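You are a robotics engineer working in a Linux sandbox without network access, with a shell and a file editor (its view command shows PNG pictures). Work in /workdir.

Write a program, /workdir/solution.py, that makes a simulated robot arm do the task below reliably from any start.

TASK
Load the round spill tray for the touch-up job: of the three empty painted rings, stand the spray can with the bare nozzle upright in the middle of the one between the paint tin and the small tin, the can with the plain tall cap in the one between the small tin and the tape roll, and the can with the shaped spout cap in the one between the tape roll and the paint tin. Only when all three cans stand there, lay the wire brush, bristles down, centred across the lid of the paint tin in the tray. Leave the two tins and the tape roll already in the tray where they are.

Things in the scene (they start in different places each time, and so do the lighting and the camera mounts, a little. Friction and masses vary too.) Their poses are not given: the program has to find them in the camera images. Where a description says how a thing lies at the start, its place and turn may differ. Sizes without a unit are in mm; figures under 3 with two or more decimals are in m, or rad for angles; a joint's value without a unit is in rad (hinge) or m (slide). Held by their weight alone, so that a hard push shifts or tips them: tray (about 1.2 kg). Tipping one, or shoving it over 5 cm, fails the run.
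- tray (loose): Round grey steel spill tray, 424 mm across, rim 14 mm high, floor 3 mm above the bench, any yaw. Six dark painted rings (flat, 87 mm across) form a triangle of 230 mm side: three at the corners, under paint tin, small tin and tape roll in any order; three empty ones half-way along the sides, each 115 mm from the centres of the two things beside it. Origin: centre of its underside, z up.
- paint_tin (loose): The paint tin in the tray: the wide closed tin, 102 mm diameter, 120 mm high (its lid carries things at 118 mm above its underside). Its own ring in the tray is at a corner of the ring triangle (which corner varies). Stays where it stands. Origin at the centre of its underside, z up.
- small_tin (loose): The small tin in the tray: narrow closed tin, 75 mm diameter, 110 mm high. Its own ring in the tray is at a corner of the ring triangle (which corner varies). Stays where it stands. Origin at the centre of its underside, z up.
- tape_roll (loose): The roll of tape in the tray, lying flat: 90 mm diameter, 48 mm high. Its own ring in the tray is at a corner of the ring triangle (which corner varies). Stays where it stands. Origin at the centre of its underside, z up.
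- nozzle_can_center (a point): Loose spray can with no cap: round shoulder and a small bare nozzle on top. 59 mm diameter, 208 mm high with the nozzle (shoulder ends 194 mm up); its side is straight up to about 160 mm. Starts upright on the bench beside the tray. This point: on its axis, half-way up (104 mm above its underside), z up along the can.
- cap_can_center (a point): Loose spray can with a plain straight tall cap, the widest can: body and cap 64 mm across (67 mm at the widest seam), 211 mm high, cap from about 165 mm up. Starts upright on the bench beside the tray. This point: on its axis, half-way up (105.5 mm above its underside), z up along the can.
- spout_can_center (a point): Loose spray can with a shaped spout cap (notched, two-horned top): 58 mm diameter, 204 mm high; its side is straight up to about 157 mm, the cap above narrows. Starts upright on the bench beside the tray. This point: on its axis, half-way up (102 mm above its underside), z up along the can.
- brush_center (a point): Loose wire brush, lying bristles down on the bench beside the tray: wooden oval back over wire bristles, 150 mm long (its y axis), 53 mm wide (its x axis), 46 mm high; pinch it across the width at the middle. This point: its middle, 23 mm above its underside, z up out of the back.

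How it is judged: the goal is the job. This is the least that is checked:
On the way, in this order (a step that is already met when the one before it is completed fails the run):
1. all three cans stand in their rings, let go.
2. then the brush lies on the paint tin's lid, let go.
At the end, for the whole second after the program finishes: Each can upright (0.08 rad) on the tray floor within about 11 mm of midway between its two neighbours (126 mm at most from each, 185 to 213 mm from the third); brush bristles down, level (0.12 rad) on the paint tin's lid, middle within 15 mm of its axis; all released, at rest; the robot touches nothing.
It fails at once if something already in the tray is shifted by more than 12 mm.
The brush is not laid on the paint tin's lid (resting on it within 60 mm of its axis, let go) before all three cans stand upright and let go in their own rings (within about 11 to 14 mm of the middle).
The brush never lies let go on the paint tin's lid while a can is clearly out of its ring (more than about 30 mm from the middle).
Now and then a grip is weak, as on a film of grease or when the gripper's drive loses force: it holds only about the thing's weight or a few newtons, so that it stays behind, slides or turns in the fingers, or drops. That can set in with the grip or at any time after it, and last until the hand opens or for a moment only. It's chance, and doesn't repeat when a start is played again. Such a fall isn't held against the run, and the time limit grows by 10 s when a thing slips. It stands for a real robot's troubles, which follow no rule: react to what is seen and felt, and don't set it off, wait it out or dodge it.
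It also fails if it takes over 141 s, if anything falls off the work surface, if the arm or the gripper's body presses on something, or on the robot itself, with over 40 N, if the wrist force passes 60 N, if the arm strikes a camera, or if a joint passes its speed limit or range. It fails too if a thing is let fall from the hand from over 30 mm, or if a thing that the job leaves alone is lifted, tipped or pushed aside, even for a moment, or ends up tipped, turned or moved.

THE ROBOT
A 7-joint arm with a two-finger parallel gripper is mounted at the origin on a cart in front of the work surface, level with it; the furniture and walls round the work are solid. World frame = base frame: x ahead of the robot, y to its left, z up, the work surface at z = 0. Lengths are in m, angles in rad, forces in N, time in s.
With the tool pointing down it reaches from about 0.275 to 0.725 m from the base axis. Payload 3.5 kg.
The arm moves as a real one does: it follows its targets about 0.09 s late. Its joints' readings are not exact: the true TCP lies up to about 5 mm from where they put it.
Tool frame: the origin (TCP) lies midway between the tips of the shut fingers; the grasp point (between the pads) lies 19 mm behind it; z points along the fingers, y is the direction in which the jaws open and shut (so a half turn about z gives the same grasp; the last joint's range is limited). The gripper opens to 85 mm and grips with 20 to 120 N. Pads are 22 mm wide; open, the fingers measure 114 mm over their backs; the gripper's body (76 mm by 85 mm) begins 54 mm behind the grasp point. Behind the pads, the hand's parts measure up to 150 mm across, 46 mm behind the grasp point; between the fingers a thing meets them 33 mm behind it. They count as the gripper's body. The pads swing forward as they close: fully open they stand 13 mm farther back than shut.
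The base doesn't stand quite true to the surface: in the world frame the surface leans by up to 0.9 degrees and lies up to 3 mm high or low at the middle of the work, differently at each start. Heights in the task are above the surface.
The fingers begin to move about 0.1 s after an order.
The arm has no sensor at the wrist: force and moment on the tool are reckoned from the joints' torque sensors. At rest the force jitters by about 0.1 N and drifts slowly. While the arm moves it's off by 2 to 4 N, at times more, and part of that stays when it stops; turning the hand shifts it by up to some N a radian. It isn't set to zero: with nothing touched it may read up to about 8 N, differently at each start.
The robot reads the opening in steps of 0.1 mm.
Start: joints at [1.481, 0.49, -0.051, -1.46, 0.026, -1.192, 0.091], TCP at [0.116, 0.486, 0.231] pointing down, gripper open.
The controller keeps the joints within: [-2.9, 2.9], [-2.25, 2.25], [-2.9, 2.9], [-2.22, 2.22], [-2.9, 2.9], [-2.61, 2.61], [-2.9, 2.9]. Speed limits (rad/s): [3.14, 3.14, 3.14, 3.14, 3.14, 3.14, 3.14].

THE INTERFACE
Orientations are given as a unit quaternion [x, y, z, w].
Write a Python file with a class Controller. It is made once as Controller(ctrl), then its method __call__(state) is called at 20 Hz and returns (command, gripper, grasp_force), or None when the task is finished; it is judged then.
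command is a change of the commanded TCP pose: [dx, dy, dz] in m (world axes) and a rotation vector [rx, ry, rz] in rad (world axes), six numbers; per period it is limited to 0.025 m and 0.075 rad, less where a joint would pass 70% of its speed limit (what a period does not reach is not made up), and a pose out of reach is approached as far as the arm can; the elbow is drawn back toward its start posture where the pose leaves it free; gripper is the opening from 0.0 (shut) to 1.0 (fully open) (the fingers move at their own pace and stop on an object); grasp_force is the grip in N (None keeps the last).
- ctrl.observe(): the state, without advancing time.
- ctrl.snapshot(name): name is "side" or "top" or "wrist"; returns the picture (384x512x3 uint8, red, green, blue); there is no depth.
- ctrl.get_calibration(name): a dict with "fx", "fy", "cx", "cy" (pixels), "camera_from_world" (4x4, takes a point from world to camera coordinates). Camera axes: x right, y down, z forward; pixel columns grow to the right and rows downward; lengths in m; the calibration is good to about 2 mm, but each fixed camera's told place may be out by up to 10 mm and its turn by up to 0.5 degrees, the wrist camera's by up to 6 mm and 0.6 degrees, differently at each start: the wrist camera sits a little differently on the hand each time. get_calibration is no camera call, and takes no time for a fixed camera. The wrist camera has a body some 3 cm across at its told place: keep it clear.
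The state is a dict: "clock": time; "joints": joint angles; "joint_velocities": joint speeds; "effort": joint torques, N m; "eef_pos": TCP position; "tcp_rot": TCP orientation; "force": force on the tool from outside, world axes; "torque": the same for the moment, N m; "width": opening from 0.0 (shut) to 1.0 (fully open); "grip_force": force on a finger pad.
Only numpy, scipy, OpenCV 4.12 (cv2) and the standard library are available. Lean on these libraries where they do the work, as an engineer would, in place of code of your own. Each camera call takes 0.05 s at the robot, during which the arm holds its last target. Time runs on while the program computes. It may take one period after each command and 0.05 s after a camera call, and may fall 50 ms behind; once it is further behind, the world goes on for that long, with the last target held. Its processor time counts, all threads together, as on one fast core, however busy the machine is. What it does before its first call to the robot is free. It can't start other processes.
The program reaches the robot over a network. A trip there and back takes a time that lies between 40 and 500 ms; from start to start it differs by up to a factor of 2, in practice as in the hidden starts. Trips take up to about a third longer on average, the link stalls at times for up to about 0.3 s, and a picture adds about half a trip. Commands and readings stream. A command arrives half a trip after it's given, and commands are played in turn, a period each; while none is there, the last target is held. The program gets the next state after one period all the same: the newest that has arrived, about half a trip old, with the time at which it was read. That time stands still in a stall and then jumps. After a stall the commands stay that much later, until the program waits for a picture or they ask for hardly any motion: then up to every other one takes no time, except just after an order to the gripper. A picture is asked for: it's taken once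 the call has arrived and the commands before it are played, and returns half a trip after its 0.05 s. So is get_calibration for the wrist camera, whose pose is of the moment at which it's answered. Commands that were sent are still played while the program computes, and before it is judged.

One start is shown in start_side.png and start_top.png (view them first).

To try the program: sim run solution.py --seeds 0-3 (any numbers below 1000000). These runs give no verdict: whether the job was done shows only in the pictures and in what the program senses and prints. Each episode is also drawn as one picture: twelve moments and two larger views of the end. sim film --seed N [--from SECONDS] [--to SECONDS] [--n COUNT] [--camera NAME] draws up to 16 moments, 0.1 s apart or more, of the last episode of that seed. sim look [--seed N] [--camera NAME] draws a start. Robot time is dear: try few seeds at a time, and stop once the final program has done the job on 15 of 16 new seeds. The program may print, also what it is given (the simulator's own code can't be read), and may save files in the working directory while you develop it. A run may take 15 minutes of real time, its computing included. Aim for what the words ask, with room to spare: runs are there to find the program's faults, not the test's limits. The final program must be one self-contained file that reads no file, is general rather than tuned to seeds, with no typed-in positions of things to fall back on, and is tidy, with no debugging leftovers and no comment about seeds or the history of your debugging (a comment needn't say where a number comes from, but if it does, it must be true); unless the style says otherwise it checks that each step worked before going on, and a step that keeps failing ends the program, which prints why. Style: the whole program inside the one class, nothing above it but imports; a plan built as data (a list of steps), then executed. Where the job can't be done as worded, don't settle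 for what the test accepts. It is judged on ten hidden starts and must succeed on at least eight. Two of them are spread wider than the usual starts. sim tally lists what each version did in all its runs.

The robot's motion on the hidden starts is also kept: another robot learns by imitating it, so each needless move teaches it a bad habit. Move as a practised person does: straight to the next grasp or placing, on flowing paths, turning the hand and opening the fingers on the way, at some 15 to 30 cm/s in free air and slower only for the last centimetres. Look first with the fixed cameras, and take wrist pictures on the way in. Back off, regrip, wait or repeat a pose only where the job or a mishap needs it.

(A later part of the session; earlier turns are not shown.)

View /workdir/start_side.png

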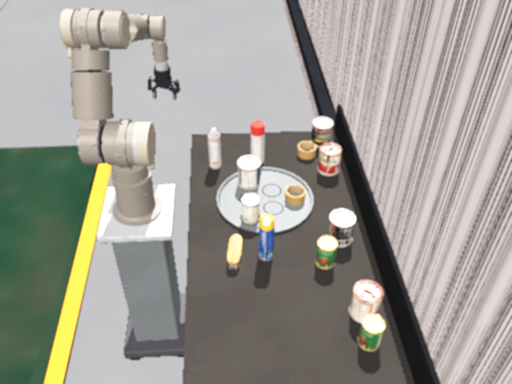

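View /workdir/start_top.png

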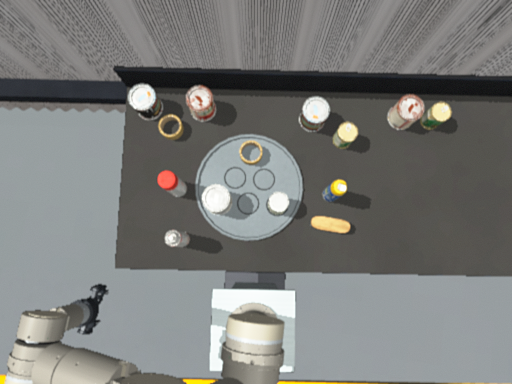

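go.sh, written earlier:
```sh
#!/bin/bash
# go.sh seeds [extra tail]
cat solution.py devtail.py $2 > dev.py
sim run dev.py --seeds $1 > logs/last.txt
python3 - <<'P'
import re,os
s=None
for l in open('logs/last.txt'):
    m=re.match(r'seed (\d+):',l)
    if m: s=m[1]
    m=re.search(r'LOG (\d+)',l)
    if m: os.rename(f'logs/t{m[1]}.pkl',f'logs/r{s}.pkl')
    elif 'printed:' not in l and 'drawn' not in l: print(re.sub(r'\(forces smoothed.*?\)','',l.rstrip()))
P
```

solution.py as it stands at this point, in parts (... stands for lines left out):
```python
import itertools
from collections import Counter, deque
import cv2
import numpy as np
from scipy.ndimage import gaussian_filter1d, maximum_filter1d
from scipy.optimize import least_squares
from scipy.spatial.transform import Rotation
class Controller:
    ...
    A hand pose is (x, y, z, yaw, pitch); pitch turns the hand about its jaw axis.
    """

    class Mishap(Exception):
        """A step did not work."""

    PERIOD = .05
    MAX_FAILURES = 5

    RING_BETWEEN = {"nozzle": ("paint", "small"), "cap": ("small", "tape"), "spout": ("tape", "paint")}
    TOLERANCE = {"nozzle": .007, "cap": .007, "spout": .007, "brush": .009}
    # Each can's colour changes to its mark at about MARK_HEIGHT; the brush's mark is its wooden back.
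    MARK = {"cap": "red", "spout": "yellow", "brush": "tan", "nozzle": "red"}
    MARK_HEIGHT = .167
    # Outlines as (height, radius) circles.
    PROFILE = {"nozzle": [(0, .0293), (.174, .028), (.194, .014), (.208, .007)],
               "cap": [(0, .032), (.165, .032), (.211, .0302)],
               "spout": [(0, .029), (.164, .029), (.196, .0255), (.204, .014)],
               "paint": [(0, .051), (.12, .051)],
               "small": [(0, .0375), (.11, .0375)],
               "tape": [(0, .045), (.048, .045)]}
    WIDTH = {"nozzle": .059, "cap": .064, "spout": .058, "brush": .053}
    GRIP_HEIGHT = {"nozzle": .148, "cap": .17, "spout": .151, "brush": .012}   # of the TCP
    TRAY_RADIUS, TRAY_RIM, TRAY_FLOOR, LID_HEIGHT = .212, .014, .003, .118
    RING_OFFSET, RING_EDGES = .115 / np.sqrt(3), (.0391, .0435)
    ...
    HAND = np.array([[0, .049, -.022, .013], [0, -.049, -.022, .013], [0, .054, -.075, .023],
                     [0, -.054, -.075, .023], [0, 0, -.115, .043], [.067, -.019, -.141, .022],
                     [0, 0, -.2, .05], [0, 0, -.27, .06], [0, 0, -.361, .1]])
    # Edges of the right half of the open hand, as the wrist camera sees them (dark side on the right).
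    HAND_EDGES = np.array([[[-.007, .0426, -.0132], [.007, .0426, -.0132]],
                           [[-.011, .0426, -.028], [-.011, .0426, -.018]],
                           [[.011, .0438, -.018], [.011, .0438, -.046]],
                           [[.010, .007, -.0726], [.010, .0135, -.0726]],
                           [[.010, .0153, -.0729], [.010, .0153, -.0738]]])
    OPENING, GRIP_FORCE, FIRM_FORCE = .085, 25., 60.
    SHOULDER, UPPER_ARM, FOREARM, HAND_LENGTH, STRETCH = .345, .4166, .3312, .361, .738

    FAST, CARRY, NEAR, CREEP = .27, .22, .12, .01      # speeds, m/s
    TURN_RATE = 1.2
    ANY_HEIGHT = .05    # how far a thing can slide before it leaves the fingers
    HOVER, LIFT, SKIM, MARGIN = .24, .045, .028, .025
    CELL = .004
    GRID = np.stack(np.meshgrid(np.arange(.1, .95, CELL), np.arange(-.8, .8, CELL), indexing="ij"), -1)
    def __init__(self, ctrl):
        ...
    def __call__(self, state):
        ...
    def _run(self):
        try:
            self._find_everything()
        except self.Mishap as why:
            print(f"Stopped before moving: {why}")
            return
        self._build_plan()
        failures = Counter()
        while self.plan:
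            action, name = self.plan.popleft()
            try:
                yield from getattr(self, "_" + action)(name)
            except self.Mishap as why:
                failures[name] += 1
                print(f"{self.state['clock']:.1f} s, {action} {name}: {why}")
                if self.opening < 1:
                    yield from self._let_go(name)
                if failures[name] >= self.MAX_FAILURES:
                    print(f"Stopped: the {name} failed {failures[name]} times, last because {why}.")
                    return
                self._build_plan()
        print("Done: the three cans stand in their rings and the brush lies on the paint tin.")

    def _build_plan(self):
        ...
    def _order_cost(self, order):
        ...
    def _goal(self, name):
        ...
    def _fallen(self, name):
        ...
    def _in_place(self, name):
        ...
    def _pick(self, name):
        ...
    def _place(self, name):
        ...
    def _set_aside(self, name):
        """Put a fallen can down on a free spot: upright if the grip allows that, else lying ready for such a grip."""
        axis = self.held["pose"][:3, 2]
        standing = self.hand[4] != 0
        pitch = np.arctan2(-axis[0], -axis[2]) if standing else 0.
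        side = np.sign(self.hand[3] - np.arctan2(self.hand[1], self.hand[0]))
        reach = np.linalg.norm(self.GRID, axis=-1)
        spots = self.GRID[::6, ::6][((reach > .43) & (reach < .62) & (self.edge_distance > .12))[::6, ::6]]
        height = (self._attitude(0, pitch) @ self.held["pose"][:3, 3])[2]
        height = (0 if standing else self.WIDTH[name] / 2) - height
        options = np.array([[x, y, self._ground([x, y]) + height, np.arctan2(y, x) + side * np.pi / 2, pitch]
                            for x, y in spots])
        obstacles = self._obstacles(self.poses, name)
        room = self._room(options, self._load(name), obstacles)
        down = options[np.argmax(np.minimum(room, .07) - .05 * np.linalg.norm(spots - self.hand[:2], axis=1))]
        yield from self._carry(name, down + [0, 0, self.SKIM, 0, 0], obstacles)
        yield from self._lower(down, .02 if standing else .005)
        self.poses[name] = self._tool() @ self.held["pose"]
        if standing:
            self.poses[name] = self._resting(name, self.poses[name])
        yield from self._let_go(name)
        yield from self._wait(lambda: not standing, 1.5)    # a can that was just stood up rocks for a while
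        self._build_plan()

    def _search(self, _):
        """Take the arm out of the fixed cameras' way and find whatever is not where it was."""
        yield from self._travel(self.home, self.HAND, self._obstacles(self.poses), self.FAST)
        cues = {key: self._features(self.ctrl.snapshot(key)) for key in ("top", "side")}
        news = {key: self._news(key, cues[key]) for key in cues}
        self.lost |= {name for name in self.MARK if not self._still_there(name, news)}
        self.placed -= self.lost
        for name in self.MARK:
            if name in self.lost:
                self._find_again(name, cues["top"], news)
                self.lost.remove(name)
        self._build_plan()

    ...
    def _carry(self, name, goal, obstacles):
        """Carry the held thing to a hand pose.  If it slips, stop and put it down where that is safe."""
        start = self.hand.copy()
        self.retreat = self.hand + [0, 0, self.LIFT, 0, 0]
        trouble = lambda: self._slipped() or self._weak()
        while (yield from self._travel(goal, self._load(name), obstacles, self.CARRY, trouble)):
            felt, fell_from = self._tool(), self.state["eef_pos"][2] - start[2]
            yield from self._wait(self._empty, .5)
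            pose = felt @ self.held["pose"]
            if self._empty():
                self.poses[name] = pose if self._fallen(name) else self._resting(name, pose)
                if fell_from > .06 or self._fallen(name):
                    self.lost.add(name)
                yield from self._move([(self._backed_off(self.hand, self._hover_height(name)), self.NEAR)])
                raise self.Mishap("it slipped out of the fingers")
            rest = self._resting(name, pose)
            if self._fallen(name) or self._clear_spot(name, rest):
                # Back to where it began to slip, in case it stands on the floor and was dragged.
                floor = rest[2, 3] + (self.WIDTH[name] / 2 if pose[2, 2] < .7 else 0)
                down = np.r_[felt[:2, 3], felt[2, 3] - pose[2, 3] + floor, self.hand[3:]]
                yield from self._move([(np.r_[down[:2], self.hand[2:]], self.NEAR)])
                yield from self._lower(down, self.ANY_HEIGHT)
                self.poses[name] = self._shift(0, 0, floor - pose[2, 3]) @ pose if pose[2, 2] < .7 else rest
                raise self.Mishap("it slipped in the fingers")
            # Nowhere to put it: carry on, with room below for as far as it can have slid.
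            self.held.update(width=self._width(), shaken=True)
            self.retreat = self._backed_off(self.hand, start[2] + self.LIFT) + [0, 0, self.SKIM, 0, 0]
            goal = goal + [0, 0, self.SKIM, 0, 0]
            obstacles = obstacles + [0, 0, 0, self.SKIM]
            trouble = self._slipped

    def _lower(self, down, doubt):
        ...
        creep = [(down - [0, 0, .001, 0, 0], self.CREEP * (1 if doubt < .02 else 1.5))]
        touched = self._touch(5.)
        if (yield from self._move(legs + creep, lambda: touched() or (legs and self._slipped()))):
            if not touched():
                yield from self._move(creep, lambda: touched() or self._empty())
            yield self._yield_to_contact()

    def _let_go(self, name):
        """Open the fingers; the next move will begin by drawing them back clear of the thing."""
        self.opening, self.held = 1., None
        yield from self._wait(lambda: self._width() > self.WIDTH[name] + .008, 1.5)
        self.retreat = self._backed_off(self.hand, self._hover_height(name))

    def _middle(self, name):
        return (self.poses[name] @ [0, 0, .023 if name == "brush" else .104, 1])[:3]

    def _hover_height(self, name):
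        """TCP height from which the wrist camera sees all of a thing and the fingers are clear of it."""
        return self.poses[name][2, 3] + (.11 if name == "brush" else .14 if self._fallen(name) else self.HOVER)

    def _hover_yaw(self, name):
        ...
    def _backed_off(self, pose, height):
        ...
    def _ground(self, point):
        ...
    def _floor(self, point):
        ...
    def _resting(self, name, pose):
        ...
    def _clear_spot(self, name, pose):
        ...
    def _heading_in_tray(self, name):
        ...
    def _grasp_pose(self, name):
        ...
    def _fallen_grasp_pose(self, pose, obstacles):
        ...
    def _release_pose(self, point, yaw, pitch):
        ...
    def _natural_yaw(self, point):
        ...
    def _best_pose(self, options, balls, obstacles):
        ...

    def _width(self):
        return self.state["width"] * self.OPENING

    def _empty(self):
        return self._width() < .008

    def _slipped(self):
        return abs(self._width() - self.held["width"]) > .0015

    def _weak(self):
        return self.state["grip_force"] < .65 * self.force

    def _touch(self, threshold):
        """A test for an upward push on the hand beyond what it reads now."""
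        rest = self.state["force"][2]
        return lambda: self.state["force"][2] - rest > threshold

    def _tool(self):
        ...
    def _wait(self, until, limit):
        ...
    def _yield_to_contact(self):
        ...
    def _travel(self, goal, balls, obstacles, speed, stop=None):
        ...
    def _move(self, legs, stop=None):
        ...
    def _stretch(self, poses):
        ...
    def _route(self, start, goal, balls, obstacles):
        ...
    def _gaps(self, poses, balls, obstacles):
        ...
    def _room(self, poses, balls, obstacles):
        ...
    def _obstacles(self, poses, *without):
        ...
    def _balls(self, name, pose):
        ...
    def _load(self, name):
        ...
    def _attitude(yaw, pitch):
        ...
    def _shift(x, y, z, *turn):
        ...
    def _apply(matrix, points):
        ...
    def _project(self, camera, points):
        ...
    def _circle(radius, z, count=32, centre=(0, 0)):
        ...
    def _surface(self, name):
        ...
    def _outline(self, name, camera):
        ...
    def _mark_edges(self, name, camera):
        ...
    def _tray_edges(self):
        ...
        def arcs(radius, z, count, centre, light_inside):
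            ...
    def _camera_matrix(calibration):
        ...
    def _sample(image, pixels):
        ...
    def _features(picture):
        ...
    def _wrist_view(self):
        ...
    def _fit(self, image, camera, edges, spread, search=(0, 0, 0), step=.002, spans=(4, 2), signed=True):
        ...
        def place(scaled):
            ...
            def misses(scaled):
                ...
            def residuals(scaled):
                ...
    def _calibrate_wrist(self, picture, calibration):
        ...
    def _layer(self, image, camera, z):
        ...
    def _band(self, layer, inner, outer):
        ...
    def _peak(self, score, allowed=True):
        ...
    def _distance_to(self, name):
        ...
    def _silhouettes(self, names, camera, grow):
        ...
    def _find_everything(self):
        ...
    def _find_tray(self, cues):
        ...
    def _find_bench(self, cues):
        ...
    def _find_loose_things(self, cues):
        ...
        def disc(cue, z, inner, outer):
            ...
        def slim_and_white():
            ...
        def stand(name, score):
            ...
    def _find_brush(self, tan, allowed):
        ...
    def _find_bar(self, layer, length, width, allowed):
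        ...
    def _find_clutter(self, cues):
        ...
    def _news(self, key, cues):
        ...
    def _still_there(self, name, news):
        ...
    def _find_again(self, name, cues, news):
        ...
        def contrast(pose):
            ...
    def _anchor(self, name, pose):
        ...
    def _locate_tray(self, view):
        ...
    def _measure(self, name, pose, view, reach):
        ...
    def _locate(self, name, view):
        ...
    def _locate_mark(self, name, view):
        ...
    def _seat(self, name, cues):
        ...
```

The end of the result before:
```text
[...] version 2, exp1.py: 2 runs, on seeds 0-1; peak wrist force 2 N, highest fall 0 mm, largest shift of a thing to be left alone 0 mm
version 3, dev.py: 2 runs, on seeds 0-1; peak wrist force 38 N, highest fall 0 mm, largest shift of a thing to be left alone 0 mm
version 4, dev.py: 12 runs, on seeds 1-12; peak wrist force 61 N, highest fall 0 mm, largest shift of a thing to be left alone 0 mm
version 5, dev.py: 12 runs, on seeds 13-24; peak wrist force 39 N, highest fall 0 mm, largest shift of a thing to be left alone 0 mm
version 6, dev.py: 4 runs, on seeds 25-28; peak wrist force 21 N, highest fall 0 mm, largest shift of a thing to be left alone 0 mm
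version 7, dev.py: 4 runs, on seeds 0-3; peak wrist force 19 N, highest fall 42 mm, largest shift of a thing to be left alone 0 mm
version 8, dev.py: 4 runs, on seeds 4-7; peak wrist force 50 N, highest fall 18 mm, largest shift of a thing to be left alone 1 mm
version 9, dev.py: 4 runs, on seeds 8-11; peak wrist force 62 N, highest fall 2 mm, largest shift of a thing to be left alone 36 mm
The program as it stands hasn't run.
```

```bash
cd /workdir && cp solution.py v2.py && python3 - <<'P'
exec(open('ed.py').read())
r1("    MAX_FAILURES = 5\n","    MAX_TRIES = 7       # of any one step\n")
rep("        failures = Counter()\n","        print(\"Done:",'''        tries, trouble = Counter(), None
        while self.plan:
            action, name = self.plan.popleft()
            if tries[action, name] == self.MAX_TRIES:
                print(f"Stopped: {action} {name} was tried {self.MAX_TRIES} times. The last trouble: {trouble}.")
                return
            tries[action, name] += 1
            try:
                yield from getattr(self, "_" + action)(name)
            except self.Mishap as why:
                trouble = why
                print(f"{self.state['clock']:.1f} s, {action} {name}: {why}")
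                self._build_plan()
                if self.opening < 1 or not self._released(name):
                    self.plan.appendleft(("let_go", name))
''')
r1('''    def _let_go(self, name):
        """Open the fingers; the next move will begin by drawing them back clear of the thing."""
        self.opening, self.held = 1., None
        yield from self._wait(lambda: self._width() > self.WIDTH[name] + .008, 1.5)
        self.retreat = self._backed_off(self.hand, self._hover_height(name))

''','')
r1('''    def _search(self, _):''','''    def _let_go(self, name):
        """Open the fingers; the next move will begin by drawing them back clear of the thing."""
        self.opening, self.held = 1., None
        yield from self._wait(lambda: self._released(name), 2.)
        if not self._released(name):
            raise self.Mishap("the fingers do not open")
        self.retreat = self._backed_off(self.hand, self._hover_height(name))

    def _search(self, _):''')
r1('''    def _slipped(self):''','''    def _released(self, name):
        return self._width() > self.WIDTH[name] + .008

    def _slipped(self):''')
r1('''    def _touch(self, threshold):''','''    def _losing_grip(self):
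        return self._slipped() or self._weak()

    def _touch(self, threshold):''')
r1("        trouble = lambda: self._slipped() or self._weak()\n","        trouble = self._losing_grip\n")
r1("standing = self.hand[4] != 0","standing = abs(self.hand[4]) > .1")
rep("    OPENING, GRIP_FORCE","    CELL =",'''    OPENING = .085
    GRIP_FORCE, FIRM_FORCE = 25., 60.       # N; the firm grip keeps a lying can from pivoting
    # The shoulder's height, the links' lengths, and the longest span from shoulder to wrist that is used.
    SHOULDER, UPPER_ARM, FOREARM, HAND_LENGTH, STRETCH = .345, .4166, .3312, .361, .738

    FAST, CARRY, NEAR, CREEP = .27, .22, .12, .01       # m/s
    TURN_RATE = 1.2                                     # rad/s
    HOVER = .24         # TCP height above a can's underside from which it is measured
    LIFT = .045         # straight rise after a grip
    SKIM = .028         # height at which a carried thing arrives over its goal
    MARGIN = .025       # room kept round obstacles on the way
    ANY_HEIGHT = .05    # how far a thing can slide before it leaves the fingers

    # Level map of the workplace, onto which the fixed cameras' pictures are laid.
''')
save()
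P
python3 -c "import solution"; awk 'length>120' solution.py; ./go.sh 44-47
```

```text
seed 44: ran (39.15 s, 0.23 s of it while the program computed)
  peaks : {'wrist_N': 16.3, 'joint_speed': 0.26}
        spout doubt 0.3 dz 3.0 off [-2.1 -2.1  0. ] fit 1.00
        spout doubt 0.3 dz 3.0 off [-2.1 -2.1  0. ] fit 1.00
        nozzle doubt 0.1 dz 1.1 off [ 2.4 -2.5  0. ] fit 0.83
        nozzle doubt 0.1 dz 1.1 off [ 2.4 -2.5  0. ] fit 0.83
        cap doubt 0.0 dz 0.6 off [ 3.7 -0.5  0. ] fit 1.00
        cap doubt 0.0 dz 0.6 off [ 3.7 -0.5  0. ] fit 1.00
        brush doubt 0.3 dz 0.2 off [-1.5 -0.  -2.6] fit 1.00
    Done: the three cans stand in their rings and the brush lies on the paint tin.
seed 45: ran (38.39 s, 0.24 s of it while the program computed)
  peaks : {'wrist_N': 13.94, 'joint_speed': 0.3}
        nozzle doubt 0.1 dz 0.0 off [-0.  -0.8  0. ] fit 0.83
        nozzle doubt 0.1 dz 0.0 off [-0.  -0.8  0. ] fit 0.83
        cap doubt 0.3 dz 1.2 off [ 1.6 -2.4 -0. ] fit 1.00
        cap doubt 0.3 dz 1.2 off [ 1.6 -2.4 -0. ] fit 1.00
        spout doubt 0.5 dz 0.1 off [ 0.8  0.  -0. ] fit 1.00
        spout doubt 0.5 dz 0.1 off [ 0.8  0.  -0. ] fit 1.00
        brush doubt 0.6 dz -0.3 off [ 1.9 -1.4 -2. ] fit 0.96
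    Done: the three cans stand in their rings and the brush lies on the paint tin.
seed 46: ran (38.24 s, 0.21 s of it while the program computed)
  peaks : {'wrist_N': 14.08, 'joint_speed': 0.23}
        spout doubt 0.3 dz 1.0 off [-1.5 -1.9  0. ] fit 1.00
        spout doubt 0.3 dz 1.0 off [-1.5 -1.9  0. ] fit 1.00
        nozzle doubt 0.2 dz 0.8 off [-0.7  0.2 -0. ] fit 0.87
        nozzle doubt 0.2 dz 0.8 off [-0.7  0.2 -0. ] fit 0.87
        cap doubt 0.0 dz 0.6 off [ 1.7 -1.3  0. ] fit 1.00
        cap doubt 0.0 dz 0.6 off [ 1.7 -1.3  0. ] fit 1.00
        brush doubt 0.3 dz 0.6 off [-1.9 -0.9 -2.3] fit 1.00
    Done: the three cans stand in their rings and the brush lies on the paint tin.
seed 47: ran (2.26 s, 0.17 s of it while the program computed)
  peaks : {'wrist_N': 0.17, 'joint_speed': 0.0}
    Stopped before moving: the nozzle can is not to be seen
4 run
```

```bash
cd /workdir && cat off2.py; cat show.py; python3 - <<'P'
import pickle,cv2,numpy as np
d=pickle.load(open('logs/r47.pkl','rb'))
ims=[p['im'] for p in d['pics'][:2]]
cv2.imwrite('pics/a.png',cv2.resize(np.hstack(ims)[:,:,::-1],None,fx=1.8,fy=1.8))
P
```

View /workdir/pics/a.png

```text
import off,numpy as np,cv2,glob,pickle,sys
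from off import *
res=[]
for s in range(int(sys.argv[1]),int(sys.argv[2])):
    c,d=load(s);cu={k:c._features(d[k]) for k in('top','side')}
    def sh(p):
        return np.mean([c._fit(cu[k]['vivid'],c.cameras[k]@p,c._outline('nozzle',c.cameras[k]@p),[.005,.005]+[1e-5]*4,(.008,.008,0),.004,(1,))[1] for k in cu])
    res.append(f"{s}: {c.pk[-3]} {c.poses['nozzle'][:2,3]} sh{sh(c.poses['nozzle']):.2f} tins {max(sh(c._shift(x-.01,y+dy,0)) for x,y,r in c.clutter for dy in(-.02,0,.02)):.2f}")
for i in range(0,len(res),3): print(' | '.join(res[i:i+3]))
import pickle,sys,cv2,numpy as np
np.set_printoptions(precision=1,suppress=True,linewidth=200)
L=pickle.load(open(f'logs/r{sys.argv[1]}.pkl','rb'));ims=[]
for i,p in enumerate(L['pics']):
    if i<3: continue
    im=cv2.resize(p['im'][:,:,::-1],None,fx=1,fy=1);txt=''
    fs=[f for f in L['fits'] if f[0]==i]
    for _,uv,f,m in fs[-3:]:
        txt+=' %d/%d'%(f.sum(),len(f))
        for q,ok in zip(uv,f): cv2.circle(im,tuple(np.int32(q.round())),0,(0,255,0) if ok else (255,0,255),-1)
    print(i,p['cam'],p['step'],round(p['st']['clock'],2),[(int(f.sum()),m[:3,3]*1000) for _,uv,f,m in fs])
    if len(sys.argv)>2 and p['cam']!='wrist' and sys.argv[2]=='w': continue
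    cv2.putText(im,f"{i} {p['step']} {txt}",(3,14),0,.5,(0,255,255));ims.append(im)
ims+=[ims[0]*0]*(-len(ims)%4)
cv2.imwrite('pics/a.png',np.vstack([np.hstack(ims[i:i+4]) for i in range(0,len(ims),4)][:5]))
```

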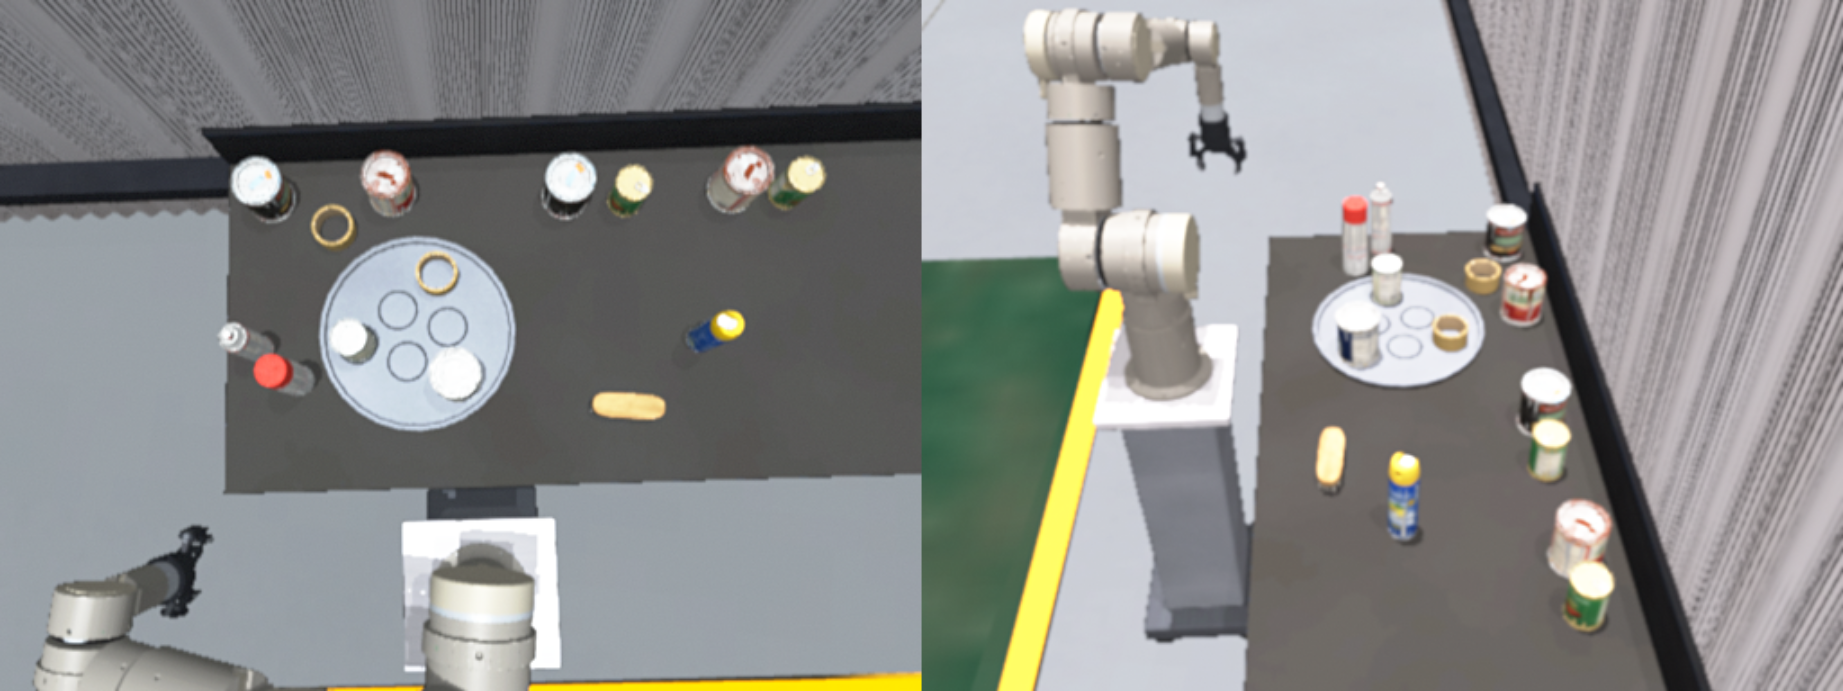

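```bash
cd /workdir && cat off.py probe.py; python3 off2.py 0 44
```

```text
import pickle,sys,time,cv2,numpy as np
from solution import Controller
np.set_printoptions(precision=3,suppress=True,linewidth=200)
class Fake:
    def __init__(s,d): s.d=d
    def snapshot(s,n): return s.d[n]
    def get_calibration(s,n): return s.d[n+'_cal']
    def observe(s): return s.d['st']
class C(Controller):
    def _fit(s,*a,**k):
        m,f=super()._fit(*a,**k); s.fits.append(round(float(f.mean()),2)); s.ms.append(m); return m,f
    def _peak(s,sc,al=True):
        p,v=super()._peak(sc,al); v2=super()._peak(sc,al&(np.linalg.norm(s.GRID-p,axis=-1)>.07))[1]; s.pk.append('%.2f/%.2f'%(v,v2)); return p,v
def load(seed):
    d=pickle.load(open(f'data/s{seed}.pkl','rb'));c=C(Fake(d));c.fits=[];c.ms=[];c.pk=[];c.state=d['st'];c._find_everything();return c,d
if __name__=='__main__':
    ims=[];X=pickle.load(open('data/fing.pkl','rb'))[1]
    for s in range(44):
        t=time.process_time()
        try: c,d=load(s)
        except Exception as e: print(s,repr(e));continue
        t1=time.process_time();c._build_plan();pl=list(c.plan);t2=time.process_time()
        print(s,'%.2f %.2f'%(t1-t,t2-t1),c.fits,c.pk[1:3]+c.pk[-1:],max(c.pk[3:-1]),((c.ms[0][:3,3]-X[s,:3])*1000).round(1),[p[1] for p in pl[::2]],np.array([np.hypot(*c.poses[k][:2,3]) for k in c.WIDTH]))
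        im=d['top'][:,:,::-1].copy();P=c.cameras['top']
        for k,col in zip(('paint','small','tape','cap','spout','nozzle','brush'),((255,0,255),(255,255,0),(0,0,255),(255,255,0),(0,0,255),(0,255,0),(255,0,0))):
            cv2.polylines(im,[np.int32(cv2.convexHull(c._project(P@c.poses[k],c._surface(k)).astype(np.float32))*16)],True,col,1,cv2.LINE_AA,4)
        for x,y,r in c.clutter: cv2.polylines(im,[np.int32(c._project(P,c._circle(r,.11,32,(x,y)))*16)],True,(0,128,255),1,cv2.LINE_AA,4)
        for p in c._project(P,np.c_[c.GRID[(c.edge_distance>0)&(c.edge_distance<.005)],np.zeros(((c.edge_distance>0)&(c.edge_distance<.005)).sum())]).astype(int): cv2.circle(im,tuple(p),0,(0,255,255))
        ims.append(im[60:290,90:420])
    ims+=[ims[0]*0]*(48-len(ims))
    for j,n in enumerate('ab'): cv2.imwrite(f'pics/{n}.png',np.vstack([np.hstack(ims[j*24+i*6:j*24+i*6+6]) for i in range(4)]))
import numpy as np, cv2, pickle, time, os, glob
class Controller:
    def __init__(s, ctrl):
        s.c=ctrl
    def __call__(s, st):
        d={'st':st}
        for n in ('top','side','wrist'):
            d[n]=s.c.snapshot(n); d[n+'_cal']=s.c.get_calibration(n)
            print(n, s.c.observe()['clock'])
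        k=len(glob.glob('/workdir/data/p*.pkl'))
        h=abs(hash(d['top'].tobytes()))%100000
        pickle.dump(d,open('/workdir/data/p%05d.pkl'%h,'wb'))
        print(h); 
        np.set_printoptions(precision=4,suppress=True)
        if k==0: print(st); print([d[n+'_cal'] for n in ('top','side','wrist')])
        return None
0: 0.24/0.24 [0.396 0.264] sh0.70 tins 0.55 | 1: 0.29/0.29 [ 0.536 -0.4  ] sh0.51 tins 0.32 | 2: 0.35/0.35 [ 0.32  -0.292] sh0.80 tins 0.40
3: 0.27/0.26 [ 0.472 -0.336] sh0.65 tins 0.45 | 4: 0.30/0.30 [ 0.512 -0.244] sh0.48 tins 0.38 | 5: 0.27/0.26 [0.472 0.4  ] sh0.40 tins 0.33
6: 0.25/0.24 [0.6   0.404] sh0.59 tins 0.40 | 7: 0.25/0.25 [0.62  0.284] sh0.71 tins 0.38 | 8: 0.25/0.25 [ 0.464 -0.424] sh0.69 tins 0.40
9: 0.26/0.25 [ 0.464 -0.312] sh0.78 tins 0.37 | 10: 0.31/0.30 [0.484 0.256] sh0.62 tins 0.32 | 11: 0.28/0.28 [0.32 0.28] sh0.95 tins 0.34
12: 0.29/0.29 [ 0.564 -0.368] sh0.58 tins 0.43 | 13: 0.29/0.29 [0.516 0.452] sh0.70 tins 0.43 | 14: 0.28/0.27 [ 0.6   -0.248] sh0.85 tins 0.42
15: 0.25/0.25 [0.488 0.336] sh0.72 tins 0.36 | 16: 0.26/0.26 [ 0.496 -0.424] sh0.64 tins 0.31 | 17: 0.27/0.27 [0.352 0.296] sh0.82 tins 0.40
18: 0.26/0.26 [ 0.416 -0.356] sh0.90 tins 0.33 | 19: 0.25/0.24 [ 0.308 -0.308] sh0.59 tins 0.44 | 20: 0.24/0.24 [ 0.5 -0.5] sh0.76 tins 0.42
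21: 0.26/0.26 [ 0.524 -0.352] sh0.53 tins 0.36 | 22: 0.26/0.26 [0.58  0.424] sh0.76 tins 0.44 | 23: 0.25/0.24 [ 0.6   -0.372] sh0.93 tins 0.38
24: 0.25/0.25 [ 0.42  -0.236] sh0.40 tins 0.34 | 25: 0.30/0.30 [ 0.352 -0.44 ] sh0.88 tins 0.43 | 26: 0.32/0.32 [ 0.404 -0.416] sh0.74 tins 0.39
27: 0.52/0.37 [ 0.54  -0.396] sh0.27 tins 0.35 | 28: 0.25/0.24 [0.528 0.292] sh0.77 tins 0.36 | 29: 0.26/0.26 [ 0.46  -0.424] sh0.78 tins 0.49
30: 0.25/0.25 [0.364 0.396] sh0.64 tins 0.35 | 31: 0.26/0.26 [0.392 0.408] sh0.56 tins 0.45 | 32: 0.27/0.27 [ 0.484 -0.424] sh0.44 tins 0.31
33: 0.25/0.24 [0.504 0.364] sh0.75 tins 0.33 | 34: 0.27/0.27 [0.412 0.272] sh0.74 tins 0.37 | 35: 0.27/0.26 [0.5   0.304] sh0.58 tins 0.38
36: 0.25/0.25 [ 0.436 -0.348] sh0.71 tins 0.37 | 37: 0.25/0.24 [ 0.6   -0.392] sh0.83 tins 0.33 | 38: 0.25/0.24 [ 0.384 -0.312] sh0.66 tins 0.38
39: 0.25/0.24 [ 0.472 -0.472] sh0.72 tins 0.44 | 40: 0.24/0.24 [ 0.568 -0.372] sh0.84 tins 0.40 | 41: 0.79/0.35 [0.44  0.348] sh0.74 tins 0.32
42: 0.24/0.24 [0.444 0.344] sh0.85 tins 0.36 | 43: 0.26/0.26 [0.464 0.372] sh0.63 tins 0.39
```

```bash
cd /workdir && sim run probe.py --seeds 47-86 > logs/probe.txt; head -12 logs/probe.txt | cut -c1-200; ls data | head -60 | tr '\n' ' '
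```

```text
seed 47: ran (1.81 s)
  peaks (forces smoothed over 0.04 s; joint_speed as a share of its limit): {'wrist_N': 0.17, 'joint_speed': 0.0}
  printed:
    top 0.1083
    side 0.2583
    wrist 0.475
    73494
    {'clock': 0.0, 'joints': array([ 1.4815,  0.4977, -0.0489, -1.4603,  0.0267, -1.1923,  0.0911]), 'joint_velocities': array([ 0.0011,  0.0013,  0.0019, -0.0009,  0.0004, -0.0006, -0.001 ]), 'effort
            -0.1492]), 'eef_pos': array([0.115 , 0.4857, 0.2271]), 'tcp_rot': array([ 0.7847,  0.6199, -0.0034,  0.0023]), 'force': array([-3.456 , -0.8838,  1.5129]), 'torque': array([-0.1456,  0.564
    [{'fx': 394.2708011077001, 'fy': 394.2708011077001, 'cx': 261.481832821975, 'cy': 195.12740421187638, 'camera_from_world': array([[-0.029 , -0.9994, -0.0189,  0.0276],
           [-0.9909,  0.0313, -0.1312,  0.5102],
           [ 0.1317,  0.0149, -0.9912,  1.4767],
fing.pkl m561.pkl m564.pkl map.txt p01144.pkl p01748.pkl p02697.pkl p09273.pkl p09544.pkl p12079.pkl p13461.pkl p20648.pkl p22538.pkl p30883.pkl p37871.pkl p40441.pkl p41132.pkl p46007.pkl p47032.pkl p49135.pkl p53242.pkl p53628.pkl p54470.pkl p55658.pkl p58547.pkl p63509.pkl p64597.pkl p67712.pkl p72262.pkl p73494.pkl p75683.pkl p76138.pkl p77145.pkl p78726.pkl p80639.pkl p81625.pkl p83270.pkl p85420.pkl p87014.pkl p90591.pkl p97753.pkl p98719.pkl p99538.pkl p99753.pkl s0.pkl s1.pkl s10.pkl s11.pkl s12.pkl s13.pkl s14.pkl s15.pkl s16.pkl s17.pkl s18.pkl s19.pkl s2.pkl s20.pkl s21.pkl s22.pkl
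```

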